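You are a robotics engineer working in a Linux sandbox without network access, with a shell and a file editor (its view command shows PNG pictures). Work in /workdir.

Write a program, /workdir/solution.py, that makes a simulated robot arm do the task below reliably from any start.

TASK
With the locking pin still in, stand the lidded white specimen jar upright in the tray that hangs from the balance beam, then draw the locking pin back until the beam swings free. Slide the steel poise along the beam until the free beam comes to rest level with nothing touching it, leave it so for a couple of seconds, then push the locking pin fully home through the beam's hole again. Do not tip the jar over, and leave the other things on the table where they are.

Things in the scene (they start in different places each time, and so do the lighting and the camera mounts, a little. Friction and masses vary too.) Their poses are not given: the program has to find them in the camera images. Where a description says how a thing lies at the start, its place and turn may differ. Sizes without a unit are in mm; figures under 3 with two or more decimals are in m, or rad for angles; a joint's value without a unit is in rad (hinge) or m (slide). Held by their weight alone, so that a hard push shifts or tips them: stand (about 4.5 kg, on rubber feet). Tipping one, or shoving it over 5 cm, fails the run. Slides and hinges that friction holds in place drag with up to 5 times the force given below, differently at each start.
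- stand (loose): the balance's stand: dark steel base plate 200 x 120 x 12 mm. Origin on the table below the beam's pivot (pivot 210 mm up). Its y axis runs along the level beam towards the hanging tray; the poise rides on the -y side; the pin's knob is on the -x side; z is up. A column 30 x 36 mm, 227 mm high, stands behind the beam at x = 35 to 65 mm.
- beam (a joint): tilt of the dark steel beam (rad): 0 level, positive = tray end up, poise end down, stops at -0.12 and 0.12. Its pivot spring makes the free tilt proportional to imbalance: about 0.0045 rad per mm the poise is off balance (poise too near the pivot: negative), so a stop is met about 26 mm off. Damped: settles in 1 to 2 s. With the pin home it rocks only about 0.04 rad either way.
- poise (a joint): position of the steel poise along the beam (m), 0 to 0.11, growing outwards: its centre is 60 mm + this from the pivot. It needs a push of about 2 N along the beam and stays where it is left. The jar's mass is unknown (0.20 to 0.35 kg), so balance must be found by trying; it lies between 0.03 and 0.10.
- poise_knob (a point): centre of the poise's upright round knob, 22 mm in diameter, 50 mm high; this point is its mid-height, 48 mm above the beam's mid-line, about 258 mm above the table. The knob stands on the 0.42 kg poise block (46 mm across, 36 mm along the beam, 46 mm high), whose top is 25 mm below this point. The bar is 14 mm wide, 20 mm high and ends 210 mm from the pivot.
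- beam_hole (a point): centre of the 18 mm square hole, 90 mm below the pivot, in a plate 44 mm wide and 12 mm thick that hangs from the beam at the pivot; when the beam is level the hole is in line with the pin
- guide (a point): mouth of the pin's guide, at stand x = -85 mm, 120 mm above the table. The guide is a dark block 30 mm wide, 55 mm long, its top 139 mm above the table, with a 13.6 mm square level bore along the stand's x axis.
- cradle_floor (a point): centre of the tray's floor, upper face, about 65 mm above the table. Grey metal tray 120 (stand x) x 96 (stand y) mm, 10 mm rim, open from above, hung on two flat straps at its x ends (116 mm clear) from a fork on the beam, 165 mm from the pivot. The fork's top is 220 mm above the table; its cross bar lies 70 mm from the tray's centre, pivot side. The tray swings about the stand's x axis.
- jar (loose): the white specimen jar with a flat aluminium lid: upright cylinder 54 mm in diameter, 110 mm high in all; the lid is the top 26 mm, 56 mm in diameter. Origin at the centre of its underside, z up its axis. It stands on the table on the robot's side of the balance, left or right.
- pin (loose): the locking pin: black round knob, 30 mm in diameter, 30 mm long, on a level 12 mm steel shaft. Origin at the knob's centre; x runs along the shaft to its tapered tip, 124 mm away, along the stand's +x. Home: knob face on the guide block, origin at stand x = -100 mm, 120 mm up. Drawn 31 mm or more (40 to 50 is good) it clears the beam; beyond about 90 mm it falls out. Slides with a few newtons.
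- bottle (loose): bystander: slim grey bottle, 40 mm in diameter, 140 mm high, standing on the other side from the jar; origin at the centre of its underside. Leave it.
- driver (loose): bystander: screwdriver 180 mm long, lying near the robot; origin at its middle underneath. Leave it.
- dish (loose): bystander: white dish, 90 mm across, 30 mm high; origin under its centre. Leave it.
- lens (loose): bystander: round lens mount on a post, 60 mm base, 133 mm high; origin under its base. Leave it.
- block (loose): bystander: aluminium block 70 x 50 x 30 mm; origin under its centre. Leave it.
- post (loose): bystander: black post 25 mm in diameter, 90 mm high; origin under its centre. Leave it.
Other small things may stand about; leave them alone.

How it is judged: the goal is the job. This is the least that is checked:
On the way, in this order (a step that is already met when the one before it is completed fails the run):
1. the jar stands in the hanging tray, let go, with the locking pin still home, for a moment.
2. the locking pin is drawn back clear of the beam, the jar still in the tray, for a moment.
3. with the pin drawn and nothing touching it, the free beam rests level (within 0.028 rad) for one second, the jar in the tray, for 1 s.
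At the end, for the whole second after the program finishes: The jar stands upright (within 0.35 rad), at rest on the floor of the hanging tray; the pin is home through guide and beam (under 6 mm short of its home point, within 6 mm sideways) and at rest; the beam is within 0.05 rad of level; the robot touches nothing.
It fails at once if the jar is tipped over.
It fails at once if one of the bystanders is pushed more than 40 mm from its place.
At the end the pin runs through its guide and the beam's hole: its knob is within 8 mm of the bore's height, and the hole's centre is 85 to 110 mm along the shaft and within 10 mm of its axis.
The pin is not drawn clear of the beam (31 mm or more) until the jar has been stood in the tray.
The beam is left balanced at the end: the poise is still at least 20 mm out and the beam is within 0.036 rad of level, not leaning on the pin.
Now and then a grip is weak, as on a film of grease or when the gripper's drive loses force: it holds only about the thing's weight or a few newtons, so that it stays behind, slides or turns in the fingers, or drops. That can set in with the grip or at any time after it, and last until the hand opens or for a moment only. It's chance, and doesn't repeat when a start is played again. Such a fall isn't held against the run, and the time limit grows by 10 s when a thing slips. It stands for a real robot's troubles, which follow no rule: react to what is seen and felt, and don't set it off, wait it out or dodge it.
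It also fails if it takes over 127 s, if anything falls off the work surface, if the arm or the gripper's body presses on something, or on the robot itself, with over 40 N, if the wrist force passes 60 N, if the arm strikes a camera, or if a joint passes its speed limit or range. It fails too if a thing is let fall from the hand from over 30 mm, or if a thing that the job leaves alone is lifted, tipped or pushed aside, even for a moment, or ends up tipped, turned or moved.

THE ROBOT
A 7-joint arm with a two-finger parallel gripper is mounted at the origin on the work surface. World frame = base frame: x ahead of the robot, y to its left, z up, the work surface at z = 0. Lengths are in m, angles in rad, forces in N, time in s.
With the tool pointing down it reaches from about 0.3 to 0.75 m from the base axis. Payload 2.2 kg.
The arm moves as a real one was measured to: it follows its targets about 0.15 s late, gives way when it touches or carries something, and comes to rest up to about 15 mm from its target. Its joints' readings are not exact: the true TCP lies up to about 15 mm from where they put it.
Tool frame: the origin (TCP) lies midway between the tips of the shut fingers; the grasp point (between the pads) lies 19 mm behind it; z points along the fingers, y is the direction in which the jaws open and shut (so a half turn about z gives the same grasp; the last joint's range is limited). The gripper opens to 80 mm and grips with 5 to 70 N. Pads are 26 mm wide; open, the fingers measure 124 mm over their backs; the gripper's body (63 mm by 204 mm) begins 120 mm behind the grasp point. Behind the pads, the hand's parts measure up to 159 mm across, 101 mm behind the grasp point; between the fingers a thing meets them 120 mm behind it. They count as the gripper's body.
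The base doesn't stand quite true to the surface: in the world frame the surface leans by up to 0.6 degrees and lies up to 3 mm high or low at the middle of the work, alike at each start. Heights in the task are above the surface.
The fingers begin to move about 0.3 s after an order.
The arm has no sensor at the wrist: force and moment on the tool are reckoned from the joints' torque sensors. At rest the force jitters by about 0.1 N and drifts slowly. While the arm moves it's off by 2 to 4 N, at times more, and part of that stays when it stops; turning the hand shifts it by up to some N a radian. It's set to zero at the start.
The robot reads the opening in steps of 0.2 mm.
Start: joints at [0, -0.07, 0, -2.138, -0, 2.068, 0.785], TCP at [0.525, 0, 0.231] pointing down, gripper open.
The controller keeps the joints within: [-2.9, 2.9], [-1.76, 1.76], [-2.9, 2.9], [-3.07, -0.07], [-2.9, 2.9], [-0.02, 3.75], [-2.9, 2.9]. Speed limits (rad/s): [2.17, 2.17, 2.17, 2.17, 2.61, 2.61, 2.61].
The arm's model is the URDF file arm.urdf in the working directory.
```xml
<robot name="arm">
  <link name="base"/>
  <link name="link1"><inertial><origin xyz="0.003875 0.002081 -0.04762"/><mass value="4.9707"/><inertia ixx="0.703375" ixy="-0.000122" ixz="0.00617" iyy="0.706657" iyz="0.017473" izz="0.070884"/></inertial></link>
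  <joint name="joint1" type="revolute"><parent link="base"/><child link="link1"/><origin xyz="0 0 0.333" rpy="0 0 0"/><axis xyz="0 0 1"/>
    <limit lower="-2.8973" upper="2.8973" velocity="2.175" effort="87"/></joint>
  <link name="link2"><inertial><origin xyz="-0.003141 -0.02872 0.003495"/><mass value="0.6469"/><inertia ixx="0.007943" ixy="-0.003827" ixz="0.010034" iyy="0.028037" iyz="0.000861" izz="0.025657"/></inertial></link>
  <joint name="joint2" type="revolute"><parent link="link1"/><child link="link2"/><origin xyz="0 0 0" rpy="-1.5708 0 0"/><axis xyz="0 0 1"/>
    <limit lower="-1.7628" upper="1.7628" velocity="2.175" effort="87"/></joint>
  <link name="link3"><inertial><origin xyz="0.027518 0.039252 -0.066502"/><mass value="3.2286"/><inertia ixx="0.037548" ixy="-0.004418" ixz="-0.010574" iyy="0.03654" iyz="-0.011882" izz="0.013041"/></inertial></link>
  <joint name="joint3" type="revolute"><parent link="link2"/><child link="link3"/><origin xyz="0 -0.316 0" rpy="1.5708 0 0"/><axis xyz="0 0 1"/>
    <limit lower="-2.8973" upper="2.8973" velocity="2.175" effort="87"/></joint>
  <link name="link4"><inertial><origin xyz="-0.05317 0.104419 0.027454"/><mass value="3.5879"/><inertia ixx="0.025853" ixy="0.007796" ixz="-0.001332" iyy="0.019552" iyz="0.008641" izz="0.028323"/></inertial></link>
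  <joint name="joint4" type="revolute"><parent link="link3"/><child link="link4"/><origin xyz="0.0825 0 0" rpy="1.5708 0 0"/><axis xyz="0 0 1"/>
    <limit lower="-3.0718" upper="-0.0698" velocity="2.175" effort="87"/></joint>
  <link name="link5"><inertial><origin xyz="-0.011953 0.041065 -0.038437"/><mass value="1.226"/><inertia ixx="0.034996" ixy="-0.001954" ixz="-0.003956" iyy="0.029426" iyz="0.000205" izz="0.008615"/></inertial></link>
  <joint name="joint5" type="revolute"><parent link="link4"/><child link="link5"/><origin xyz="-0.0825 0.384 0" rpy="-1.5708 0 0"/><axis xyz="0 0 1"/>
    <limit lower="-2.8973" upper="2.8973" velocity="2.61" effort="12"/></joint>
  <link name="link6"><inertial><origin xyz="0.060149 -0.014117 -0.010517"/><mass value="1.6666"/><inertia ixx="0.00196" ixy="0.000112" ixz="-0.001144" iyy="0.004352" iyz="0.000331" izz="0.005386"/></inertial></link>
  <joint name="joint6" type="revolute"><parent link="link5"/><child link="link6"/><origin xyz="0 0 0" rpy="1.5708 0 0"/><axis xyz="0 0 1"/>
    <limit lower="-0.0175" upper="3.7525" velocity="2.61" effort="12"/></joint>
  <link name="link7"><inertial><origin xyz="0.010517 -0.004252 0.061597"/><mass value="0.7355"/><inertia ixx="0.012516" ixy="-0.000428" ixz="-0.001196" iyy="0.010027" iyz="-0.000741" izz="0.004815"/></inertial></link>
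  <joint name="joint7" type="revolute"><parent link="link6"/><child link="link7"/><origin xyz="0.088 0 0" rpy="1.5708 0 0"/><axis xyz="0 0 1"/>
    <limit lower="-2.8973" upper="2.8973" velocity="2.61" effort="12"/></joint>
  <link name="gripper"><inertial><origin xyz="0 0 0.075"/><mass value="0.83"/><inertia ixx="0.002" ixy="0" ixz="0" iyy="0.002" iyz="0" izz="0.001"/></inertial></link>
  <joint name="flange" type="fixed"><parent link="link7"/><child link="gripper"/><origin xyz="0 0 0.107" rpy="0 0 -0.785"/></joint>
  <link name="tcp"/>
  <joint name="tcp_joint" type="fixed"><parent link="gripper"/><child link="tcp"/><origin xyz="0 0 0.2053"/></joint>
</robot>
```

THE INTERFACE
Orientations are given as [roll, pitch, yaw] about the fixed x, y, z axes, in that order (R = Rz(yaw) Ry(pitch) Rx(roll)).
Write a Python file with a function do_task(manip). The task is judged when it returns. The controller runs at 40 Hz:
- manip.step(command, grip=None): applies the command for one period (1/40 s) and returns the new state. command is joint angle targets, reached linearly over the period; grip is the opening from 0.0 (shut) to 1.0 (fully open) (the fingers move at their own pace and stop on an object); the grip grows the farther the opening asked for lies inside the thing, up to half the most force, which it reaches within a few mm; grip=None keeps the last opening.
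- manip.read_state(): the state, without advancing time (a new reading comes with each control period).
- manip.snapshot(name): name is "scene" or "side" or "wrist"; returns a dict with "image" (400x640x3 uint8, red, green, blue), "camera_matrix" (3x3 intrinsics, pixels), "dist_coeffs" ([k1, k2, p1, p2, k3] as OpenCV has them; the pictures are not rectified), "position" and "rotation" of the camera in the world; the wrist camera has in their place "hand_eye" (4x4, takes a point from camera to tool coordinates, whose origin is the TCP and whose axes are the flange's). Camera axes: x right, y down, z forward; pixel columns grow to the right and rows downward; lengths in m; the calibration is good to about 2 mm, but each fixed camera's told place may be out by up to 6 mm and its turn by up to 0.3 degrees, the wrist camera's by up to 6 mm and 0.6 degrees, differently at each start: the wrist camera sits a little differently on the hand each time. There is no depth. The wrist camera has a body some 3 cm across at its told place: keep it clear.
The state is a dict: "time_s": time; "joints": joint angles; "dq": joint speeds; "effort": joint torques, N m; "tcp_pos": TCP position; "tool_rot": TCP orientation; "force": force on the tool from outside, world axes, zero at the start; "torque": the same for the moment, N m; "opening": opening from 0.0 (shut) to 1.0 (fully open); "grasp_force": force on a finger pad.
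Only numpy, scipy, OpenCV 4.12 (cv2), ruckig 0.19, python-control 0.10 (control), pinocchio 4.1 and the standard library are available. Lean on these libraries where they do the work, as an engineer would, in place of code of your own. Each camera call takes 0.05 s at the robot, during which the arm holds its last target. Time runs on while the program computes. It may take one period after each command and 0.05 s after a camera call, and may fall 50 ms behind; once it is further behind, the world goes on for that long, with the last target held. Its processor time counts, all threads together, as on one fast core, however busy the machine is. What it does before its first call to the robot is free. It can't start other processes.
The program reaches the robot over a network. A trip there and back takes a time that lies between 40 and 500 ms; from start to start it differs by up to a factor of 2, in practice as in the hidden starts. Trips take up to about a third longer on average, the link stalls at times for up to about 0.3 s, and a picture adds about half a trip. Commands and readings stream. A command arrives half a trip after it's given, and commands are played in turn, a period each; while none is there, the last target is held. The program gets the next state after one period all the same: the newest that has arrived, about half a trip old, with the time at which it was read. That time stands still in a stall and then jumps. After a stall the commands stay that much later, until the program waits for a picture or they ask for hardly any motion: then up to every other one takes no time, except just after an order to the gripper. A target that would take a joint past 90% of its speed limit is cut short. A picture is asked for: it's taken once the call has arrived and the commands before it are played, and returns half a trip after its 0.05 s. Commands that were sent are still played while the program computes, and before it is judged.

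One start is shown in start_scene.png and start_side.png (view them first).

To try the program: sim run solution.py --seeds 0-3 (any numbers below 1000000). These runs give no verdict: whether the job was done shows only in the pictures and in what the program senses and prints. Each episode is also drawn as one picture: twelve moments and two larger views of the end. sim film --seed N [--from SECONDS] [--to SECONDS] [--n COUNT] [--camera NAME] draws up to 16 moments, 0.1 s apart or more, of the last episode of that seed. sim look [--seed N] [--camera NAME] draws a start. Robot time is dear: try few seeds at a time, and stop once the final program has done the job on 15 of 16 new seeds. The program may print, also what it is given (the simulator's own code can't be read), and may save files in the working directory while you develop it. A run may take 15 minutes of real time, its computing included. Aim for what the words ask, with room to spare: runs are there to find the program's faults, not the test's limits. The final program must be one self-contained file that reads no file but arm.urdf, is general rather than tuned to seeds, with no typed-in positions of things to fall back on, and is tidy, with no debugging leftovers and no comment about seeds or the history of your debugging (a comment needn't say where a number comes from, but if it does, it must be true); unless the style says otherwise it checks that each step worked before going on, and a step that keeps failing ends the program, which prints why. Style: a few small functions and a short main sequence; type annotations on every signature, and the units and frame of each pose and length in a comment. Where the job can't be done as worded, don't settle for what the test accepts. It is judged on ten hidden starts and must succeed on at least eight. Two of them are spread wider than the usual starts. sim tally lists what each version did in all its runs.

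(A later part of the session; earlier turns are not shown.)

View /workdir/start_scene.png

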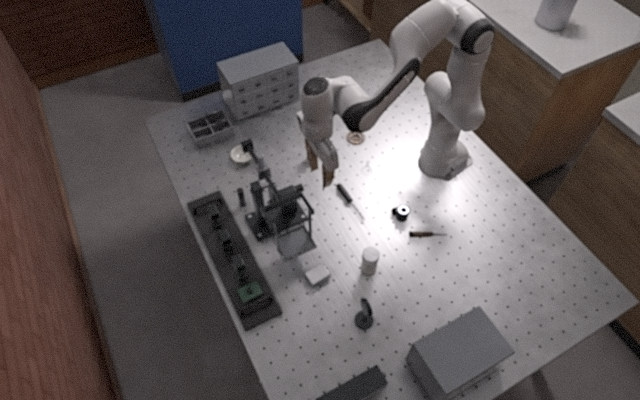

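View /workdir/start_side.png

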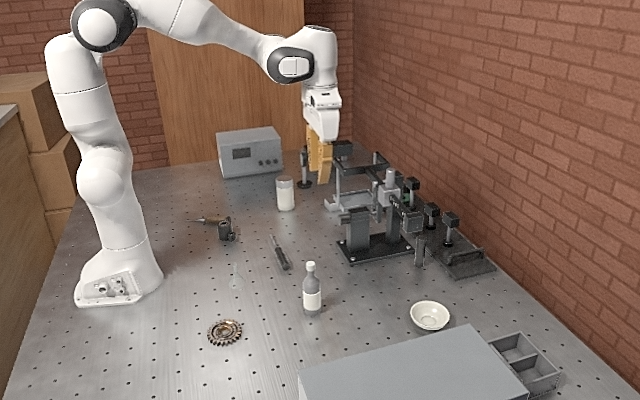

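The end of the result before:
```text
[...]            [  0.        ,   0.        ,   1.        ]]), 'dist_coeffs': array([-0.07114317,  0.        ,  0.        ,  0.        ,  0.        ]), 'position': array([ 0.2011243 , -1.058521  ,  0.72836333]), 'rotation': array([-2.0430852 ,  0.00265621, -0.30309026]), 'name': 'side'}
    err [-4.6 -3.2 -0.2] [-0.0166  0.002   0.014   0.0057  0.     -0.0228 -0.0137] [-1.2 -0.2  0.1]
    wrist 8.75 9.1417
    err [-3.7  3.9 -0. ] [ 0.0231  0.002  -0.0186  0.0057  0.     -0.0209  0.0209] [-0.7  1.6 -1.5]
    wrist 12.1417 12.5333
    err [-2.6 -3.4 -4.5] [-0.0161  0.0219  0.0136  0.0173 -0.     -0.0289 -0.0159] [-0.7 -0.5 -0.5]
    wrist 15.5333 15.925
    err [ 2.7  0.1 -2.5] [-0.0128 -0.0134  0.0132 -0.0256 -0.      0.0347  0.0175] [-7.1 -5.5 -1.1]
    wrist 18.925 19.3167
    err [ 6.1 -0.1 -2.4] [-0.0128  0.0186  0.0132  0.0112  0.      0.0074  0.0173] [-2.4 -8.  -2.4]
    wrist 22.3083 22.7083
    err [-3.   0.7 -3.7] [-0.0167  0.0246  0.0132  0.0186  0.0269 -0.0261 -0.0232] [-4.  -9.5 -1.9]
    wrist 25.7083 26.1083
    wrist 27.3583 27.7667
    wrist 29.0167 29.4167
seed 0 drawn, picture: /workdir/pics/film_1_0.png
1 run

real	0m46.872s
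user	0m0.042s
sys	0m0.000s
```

```bash
cd /workdir; python -c "
import cv2,numpy as np,pickle
log,sh=pickle.load(open('data/p1_0.pkl','rb'))
im=[s['image'][:,:,::-1] for s in sh if s['name']=='wrist']
im+= [im[0]*0]*(12-len(im))
cv2.imwrite('m.png',np.vstack([np.hstack(im[3*i:3*i+3]) for i in range(4)]))
np.set_printoptions(precision=4,suppress=True,linewidth=160)
for i in range(88,200,4): print(i,log[i][1]['time_s'],log[i][1]['joints']-log[i][0],log[i][1]['force'])
for i in range(len(log)-100,len(log),4): print(log[i][1]['time_s'],log[i][1]['opening'])
"
```

View /workdir/m.png

```text
88 2.9 [ 0.     -0.0038 -0.     -0.0156  0.      0.0272 -0.    ] [ 1.2676  1.6592 -3.5339]
92 2.9917 [ 0.     -0.0018 -0.     -0.015   0.      0.0286  0.    ] [ 1.082   1.8234 -3.6282]
96 3.1 [ 0.      0.0064 -0.     -0.0126  0.      0.0344  0.    ] [ 1.3049  1.916  -3.5625]
100 3.1917 [ 0.      0.0227 -0.     -0.0078  0.      0.0459  0.    ] [ 1.3542  1.6176 -3.7188]
104 3.3 [ 0.      0.0469 -0.     -0.0007  0.      0.0628  0.    ] [ 1.1286  1.8414 -3.6443]
108 3.4 [ 0.      0.0767 -0.      0.0087  0.      0.0817 -0.    ] [ 0.2238  1.4872 -3.0088]
112 3.5 [ 0.      0.1073 -0.      0.0215  0.      0.0961  0.    ] [-0.9031  2.5413 -1.9886]
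116 3.6 [ 0.      0.1282 -0.      0.0331  0.      0.1021  0.    ] [-0.3955 -0.1748 -3.7558]
120 3.7 [ 0.      0.1337 -0.      0.0412  0.      0.0975 -0.    ] [ 0.1407  0.9595 -2.7009]
124 3.8 [ 0.      0.1251 -0.      0.0472 -0.      0.0822 -0.    ] [-0.4684 -0.5369 -0.9519]
128 3.9 [ 0.      0.1052 -0.      0.048   0.      0.0613  0.    ] [-0.1924  0.4934 -1.2998]
132 4.0 [ 0.      0.0779 -0.      0.0413  0.      0.0406 -0.    ] [-1.5524  2.2214 -0.32  ]
136 4.1 [ 0.      0.0503 -0.      0.0309  0.      0.0235  0.    ] [-0.6263  0.3221 -1.3407]
140 4.2 [ 0.      0.0293 -0.      0.0212 -0.      0.0131  0.    ] [-0.8145  1.6729 -0.7559]
144 4.2917 [ 0.      0.0175 -0.      0.0142  0.      0.0093  0.    ] [ 0.4741  0.3234 -1.7086]
148 4.4 [ 0.      0.0125 -0.      0.0094 -0.      0.009   0.    ] [-1.1368 -0.0619 -3.2433]
152 4.5 [ 0.      0.0124 -0.      0.0074  0.      0.009  -0.    ] [ 0.1951 -0.2491 -1.5091]
156 4.6 [ 0.      0.0124 -0.      0.0064 -0.      0.009   0.    ] [-0.1587 -0.1034 -1.0943]
160 4.7 [ 0.      0.0124 -0.      0.0064 -0.      0.009   0.    ] [-0.7093  0.1179 -0.9188]
164 4.8 [ 0.      0.0124 -0.      0.0064  0.      0.009   0.    ] [-0.4307 -0.007  -1.0655]
168 4.9 [ 0.      0.0124 -0.      0.0064  0.      0.009  -0.    ] [-0.5464 -0.0015 -1.1487]
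172 5.0 [ 0.      0.0124 -0.      0.0064  0.      0.009  -0.    ] [-0.7162 -0.0554 -1.0109]
176 6.275 [ 0.      0.0124 -0.      0.0064  0.      0.009  -0.    ] [-0.5054 -0.1488 -1.0201]
180 6.375 [-0.0018  0.012  -0.      0.0068  0.      0.0083 -0.0018] [-0.376  -0.0404 -1.3295]
184 6.475 [-0.0096  0.0105 -0.      0.0086  0.      0.0049 -0.0096] [-0.6115  0.1624 -0.8658]
188 6.5667 [-0.0258  0.0071 -0.      0.0122  0.     -0.0021 -0.0258] [-0.5529 -0.3057 -1.2491]
192 6.675 [-0.0512  0.0019 -0.      0.018   0.     -0.0131 -0.0512] [-0.621  -0.0454 -0.9284]
196 6.775 [-0.0844 -0.0051  0.0001  0.025  -0.     -0.0277 -0.0849] [-1.1658 -0.4475 -0.9677]
26.1333 1.0004347826086957
26.225 1.0004347826086957
26.3333 1.0004347826086957
26.4333 1.0004347826086957
26.525 1.0004347826086957
26.6333 1.0004347826086957
26.725 0.932608695652174
26.8333 0.8042236024844719
26.9167 0.7024844720496893
26.9167 0.7024844720496893
27.1333 0.5062732919254658
27.2333 0.5014285714285714
27.3333 0.49900621118012417
27.8417 0.49900621118012417
27.9417 0.49900621118012417
28.0417 0.49900621118012417
28.1417 0.49900621118012417
28.2417 0.49900621118012417
28.3333 0.4796273291925465
28.4417 0.36577639751552793
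28.5417 0.24223602484472048
28.6417 0.11869565217391304
28.7333 0.02422360248447205
28.8417 0.00484472049689441
28.9333 0.00484472049689441
```

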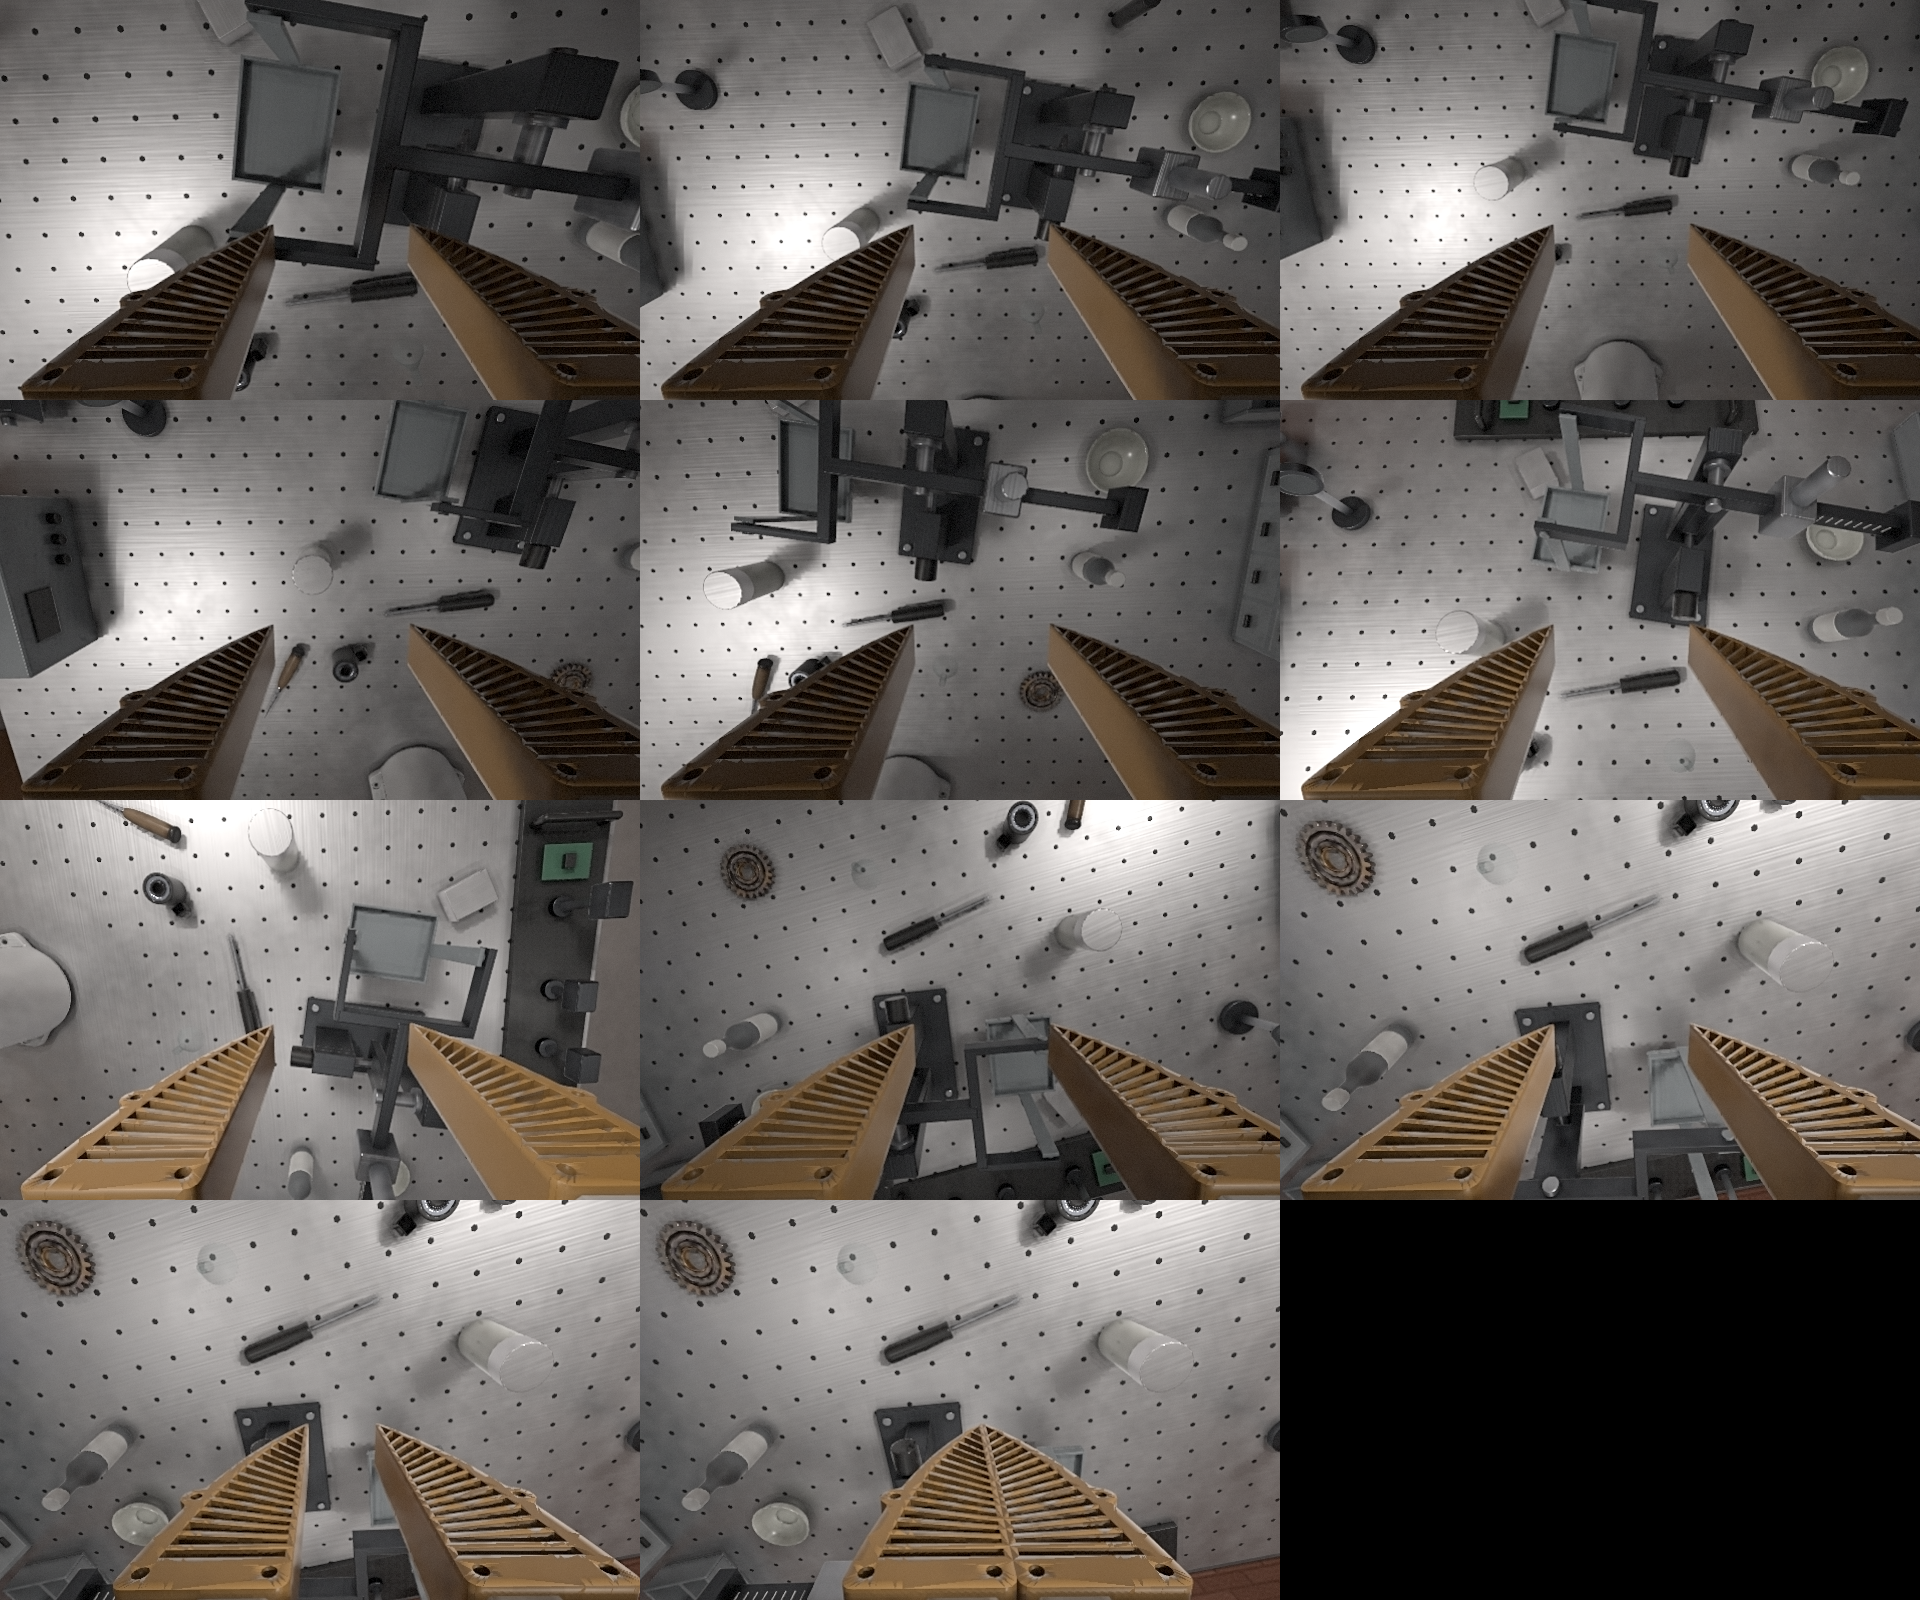

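```bash
cd /workdir; python -c "
import cv2,numpy as np,pickle
log,sh=pickle.load(open('data/p1_0.pkl','rb'))
def z(i,x0,y0,w,h,k):
    im=sh[i]['image'][y0:y0+h,x0:x0+w,::-1]; im=(255*(im/255.)**.6).astype(np.uint8)
    return cv2.resize(im,None,fx=k,fy=k,interpolation=cv2.INTER_CUBIC)
print([s['name'] for s in sh])
cv2.imwrite('m.png',np.vstack([z(7,220,0,420,240,4),z(6,100,0,420,200,4)]))
cv2.imwrite('m2.png',np.vstack([z(8,260,80,280,320,4)]))
cv2.imwrite('m3.png',np.vstack([z(4,260,130,200,170,7)]))
"
```

View /workdir/m.png

View /workdir/m2.png

View /workdir/m3.png

```text
['wrist', 'wrist', 'wrist', 'scene', 'side', 'wrist', 'wrist', 'wrist', 'wrist', 'wrist', 'wrist', 'wrist', 'wrist']
```

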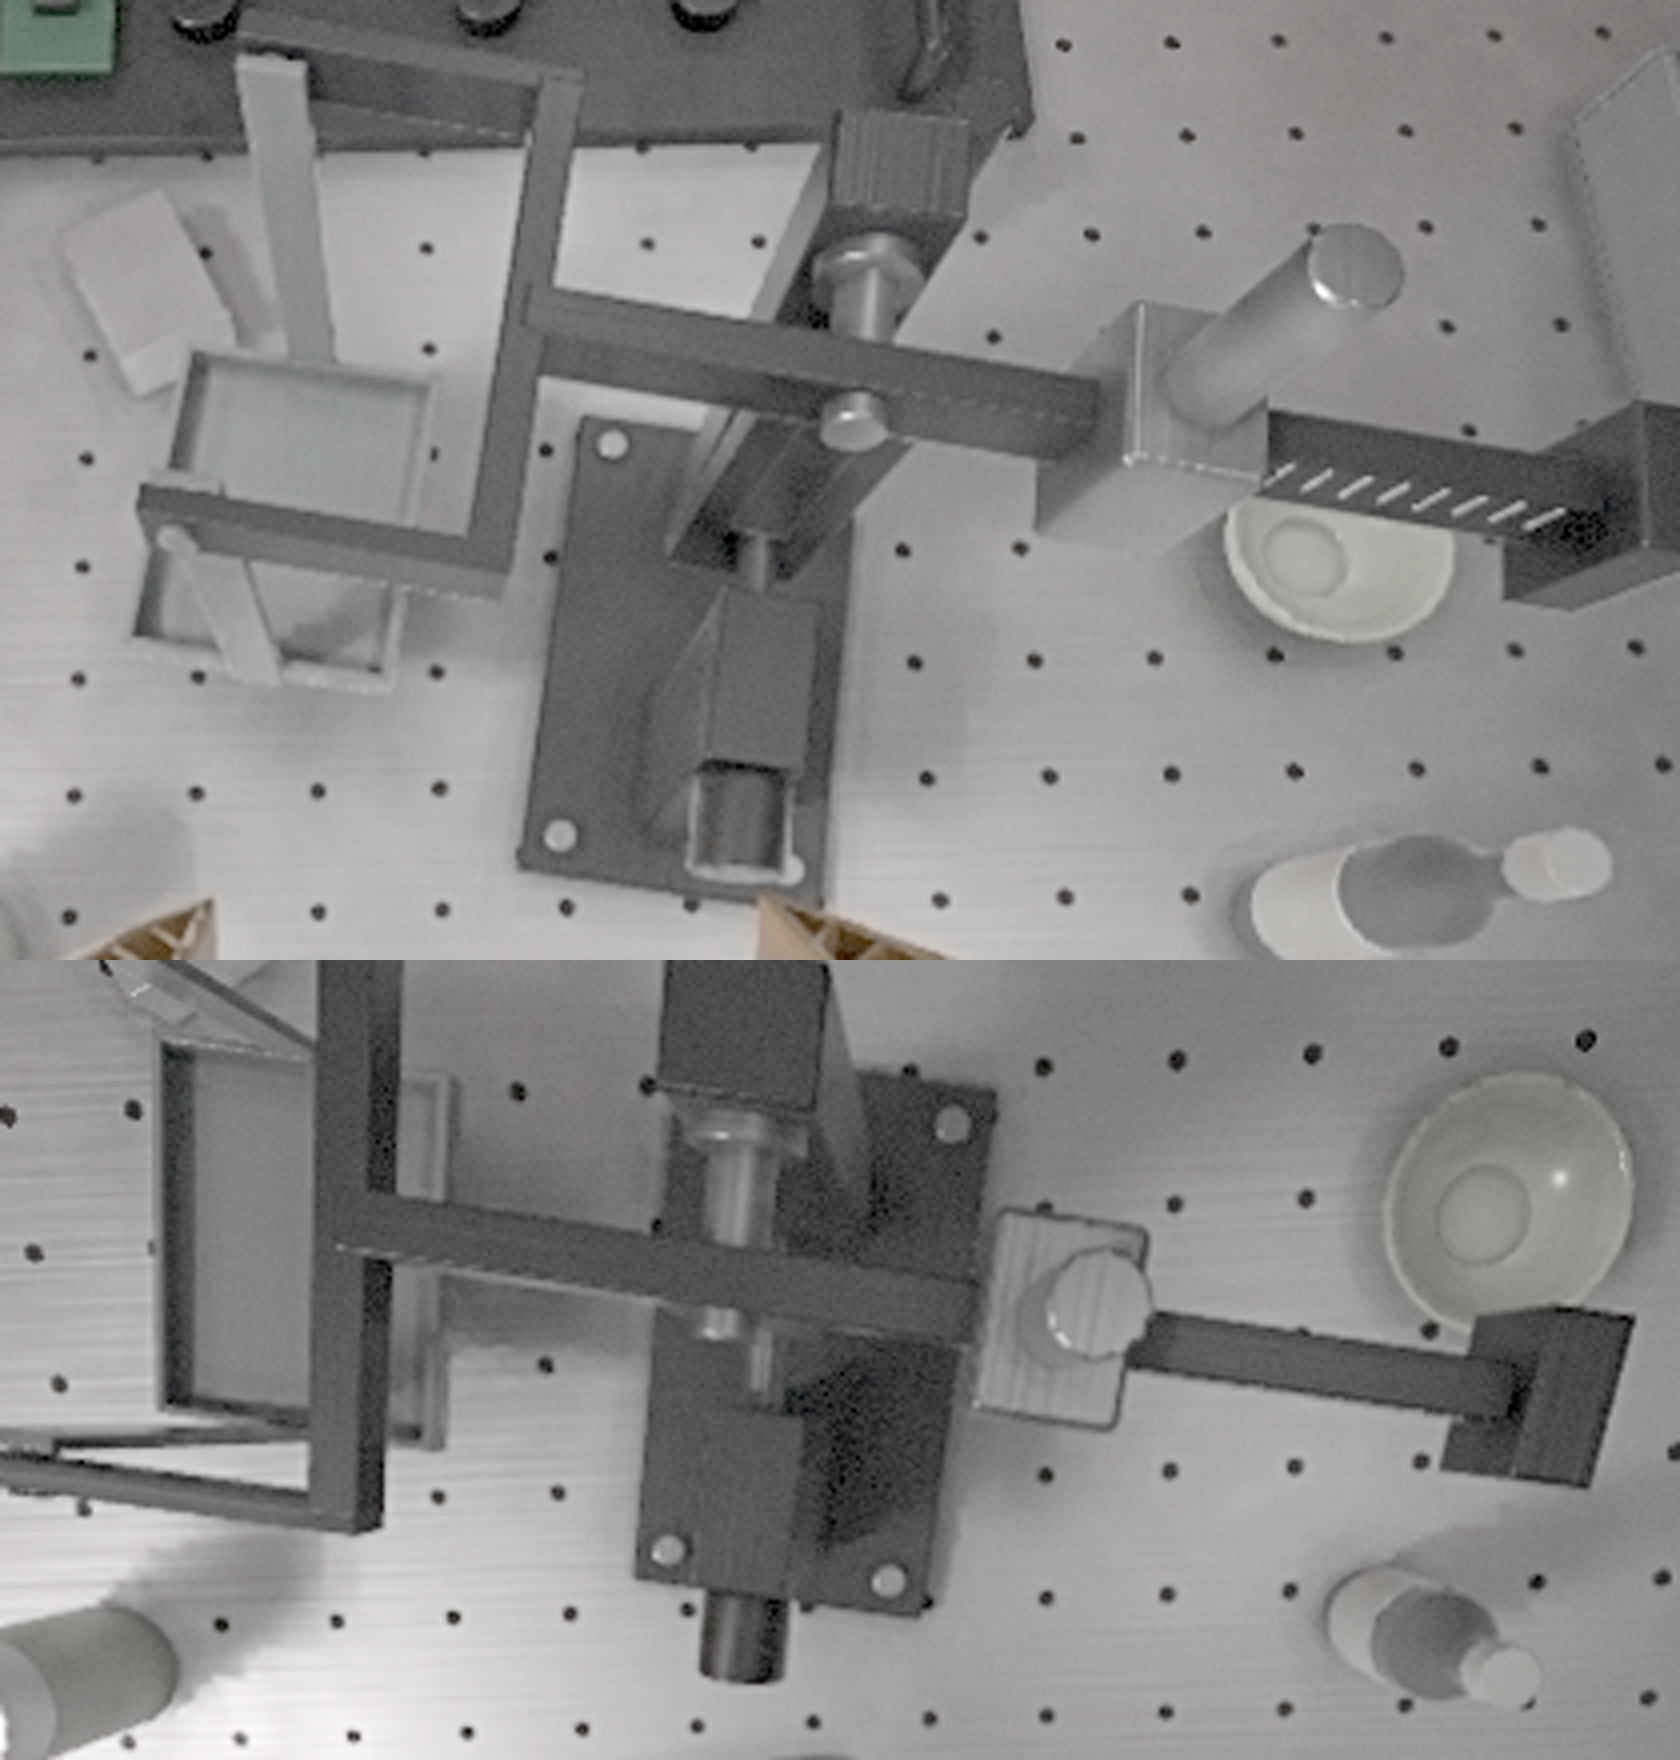

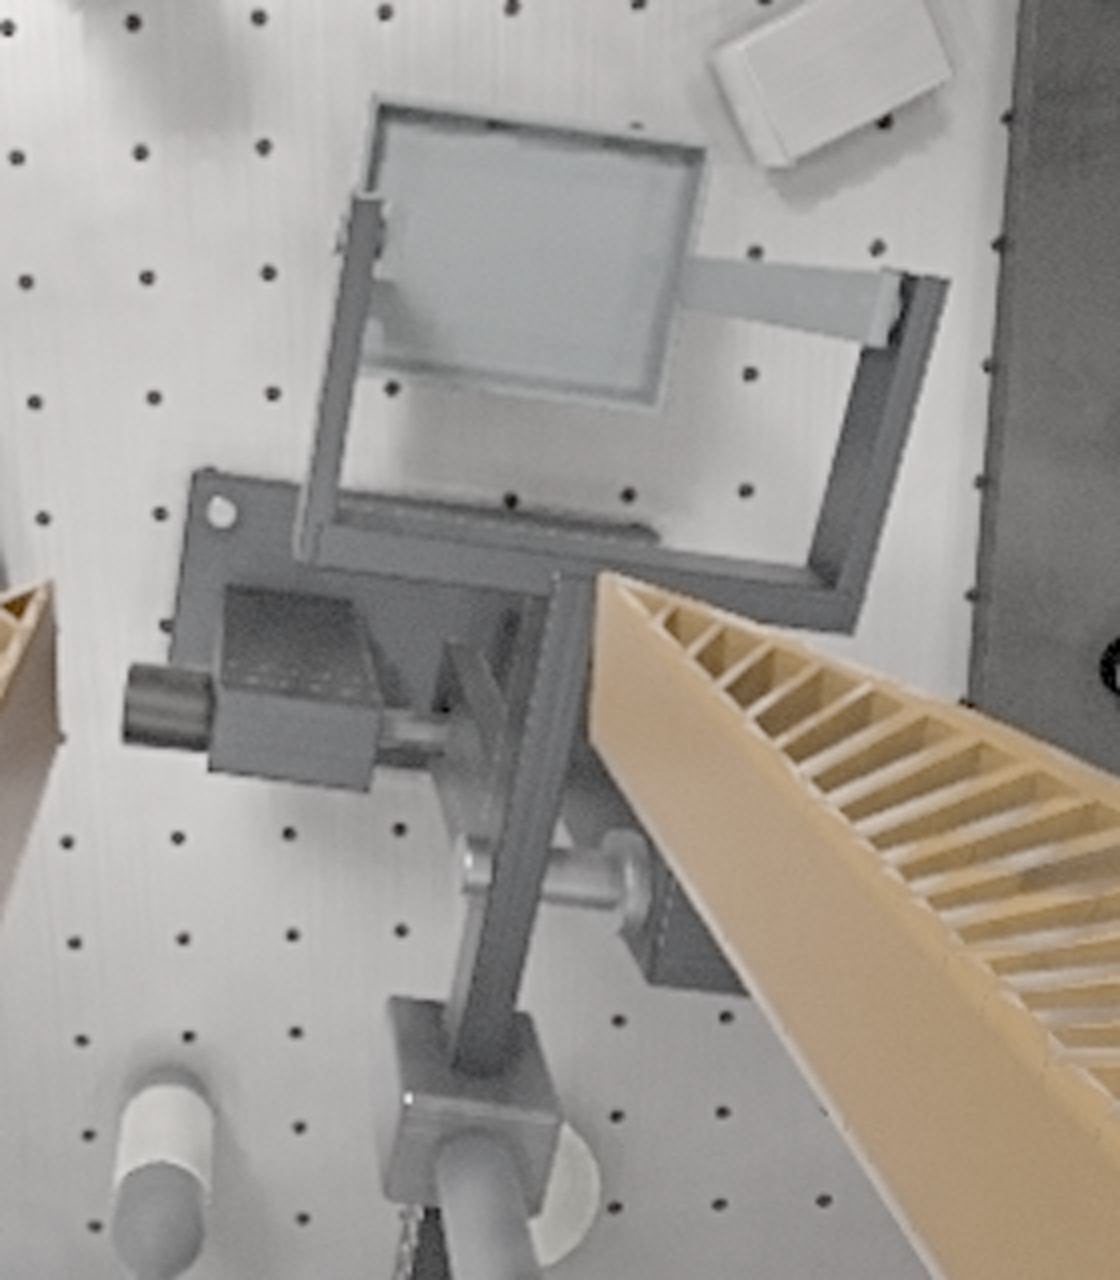

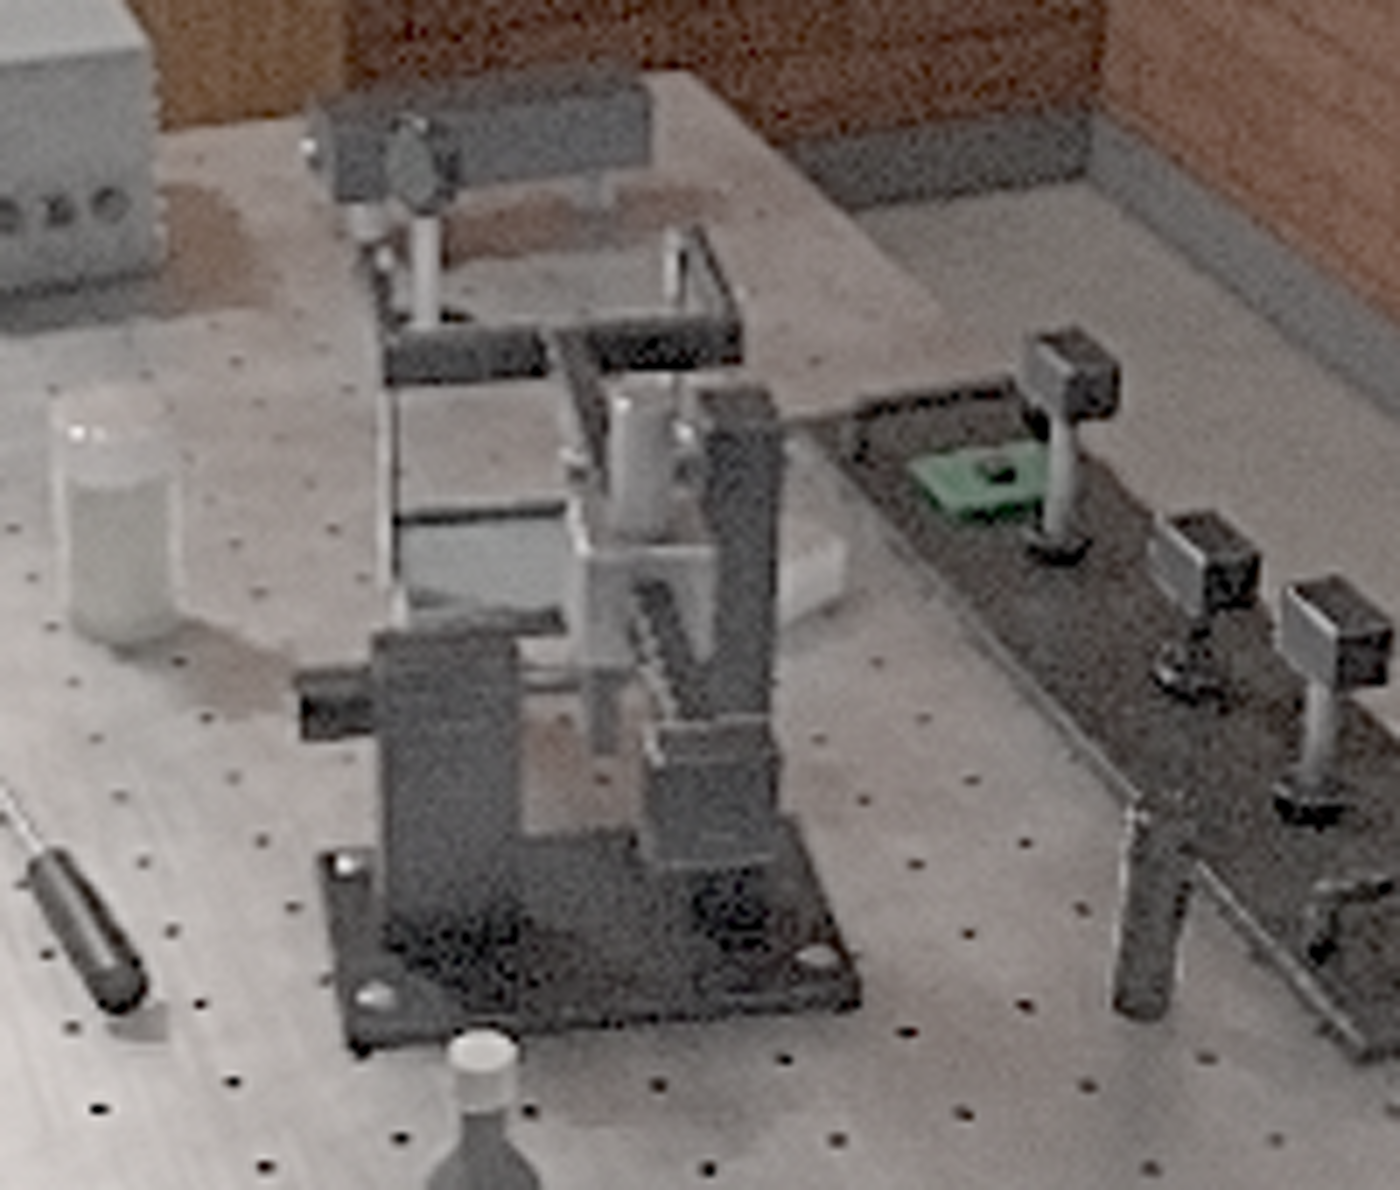

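```bash
cd /workdir; cat > dev/holes.py <<'E'
import numpy as np, cv2, pickle, sys
from scipy.spatial.transform import Rotation as Rot
from scipy.optimize import least_squares
np.set_printoptions(precision=4,suppress=True,linewidth=170)
def T_(p,rpy):
    T=np.eye(4);T[:3,3]=p;T[:3,:3]=Rot.from_euler('xyz',rpy).as_matrix();return T
def X_(v):
    T=np.eye(4);T[:3,3]=v[:3];T[:3,:3]=Rot.from_rotvec(v[3:6]).as_matrix();return T
def V_(T): return np.r_[T[:3,3],Rot.from_matrix(T[:3,:3]).as_rotvec()]
def campose(s):
    if s['name']=='wrist': return T_(s['state']['tcp_pos'],s['state']['tool_rot'])@s['hand_eye']
    return T_(s['position'],s['rotation'])
def blobs(s):
    g=cv2.cvtColor(s['image'],cv2.COLOR_RGB2GRAY).astype(np.float32)
    bg=cv2.medianBlur(g.astype(np.uint8),13).astype(np.float32)+1
    d=np.clip(1-g/bg,0,1)
    n,l,st,c=cv2.connectedComponentsWithStats((d>.35).astype(np.uint8))
    out=[]
    for i in range(1,n):
        x,y,w,h,a=st[i]
        if 3<=a<70 and max(w,h)<11 and a>.5*w*h and x>3 and y>3 and x+w<636 and y+h<396:
            sub=g[y-3:y+h+3,x-3:x+w+3];ring=np.r_[sub[0],sub[-1],sub[:,0],sub[:,-1]]
            if ring.std()>.12*ring.mean() or ring.mean()<45: continue
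            W=np.clip(d[y-1:y+h+1,x-1:x+w+1]-.1,0,1);yy,xx=np.mgrid[y-1:y+h+1,x-1:x+w+1]
            out.append([(W*xx).sum()/W.sum(),(W*yy).sum()/W.sum()])
    return cv2.undistortPoints(np.array(out)[:,None],s['camera_matrix'],s['dist_coeffs'])[:,0]
def ground(T,n):
    d=np.c_[n,np.ones(len(n))]@T[:3,:3].T
    return T[:3,3]-d*(T[2,3]/d[:,2:])
def solve(s,off,pitch=.05,T0=None):
    n=blobs(s);T=campose(s) if T0 is None else T0
    P=ground(T,n)[:,:2];c=ground(T,np.zeros((1,2)))[0,:2]
    near=np.linalg.norm(P-c,axis=1)<.2
    ph=np.angle(np.exp(2j*np.pi*(P[near]-off)/pitch).mean(0))*pitch/2/np.pi
    T=T.copy();T[:2,3]-=ph
    for rad,tol in((.15,.012),(.25,.008),(.4,.005),(1,.003),(1,.002)):
        P=ground(T,n)[:,:2];G=np.round((P-off)/pitch)*pitch+off
        ok=(np.linalg.norm(P-G,axis=1)<tol)&(np.linalg.norm(P-c,axis=1)<rad)
        G3=np.c_[G[ok],np.zeros(ok.sum())]
        def r(v):
            C=T@X_(v);p=(G3-C[:3,3])@C[:3,:3];return (p[:,:2]/p[:,2:]-n[ok]).ravel()*s['camera_matrix'][0,0]
        o=least_squares(r,np.zeros(6),loss='soft_l1',f_scale=.3,x_scale=.01);T=T@X_(o.x)
    return T,ok.sum(),np.sqrt(np.mean(o.fun**2))
if __name__=='__main__':
    log,sh=pickle.load(open(sys.argv[1],'rb'))
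    for s in sh[:4]:
        P=ground(campose(s),blobs(s))[:,:2]
        for p in (.04,.05,.025):
            e=np.exp(2j*np.pi*P/p).mean(0);print(p,np.abs(e),np.angle(e)*p/2/np.pi)
E
python dev/holes.py data/p1_0.pkl
```

```text
0.04 [0.1312 0.18  ] [ 0.0173 -0.0141]
0.05 [0.7436 0.7666] [ 0.0041 -0.0141]
0.025 [0.2508 0.3061] [0.002  0.0105]
0.04 [0.0458 0.0954] [-0.0034  0.    ]
0.05 [0.7577 0.7323] [ 0.0068 -0.0188]
0.025 [0.2576 0.3443] [0.0059 0.0064]
0.04 [0.0119 0.0447] [-0.0178  0.0109]
0.05 [0.8102 0.7227] [ 0.008  -0.0205]
0.025 [0.4211 0.4307] [0.008  0.0055]
0.04 [0.3305 0.6216] [-0.0199 -0.0011]
0.05 [0.4558 0.0748] [0.0183 0.015 ]
0.025 [0.4553 0.717 ] [-0.0002 -0.0067]
```

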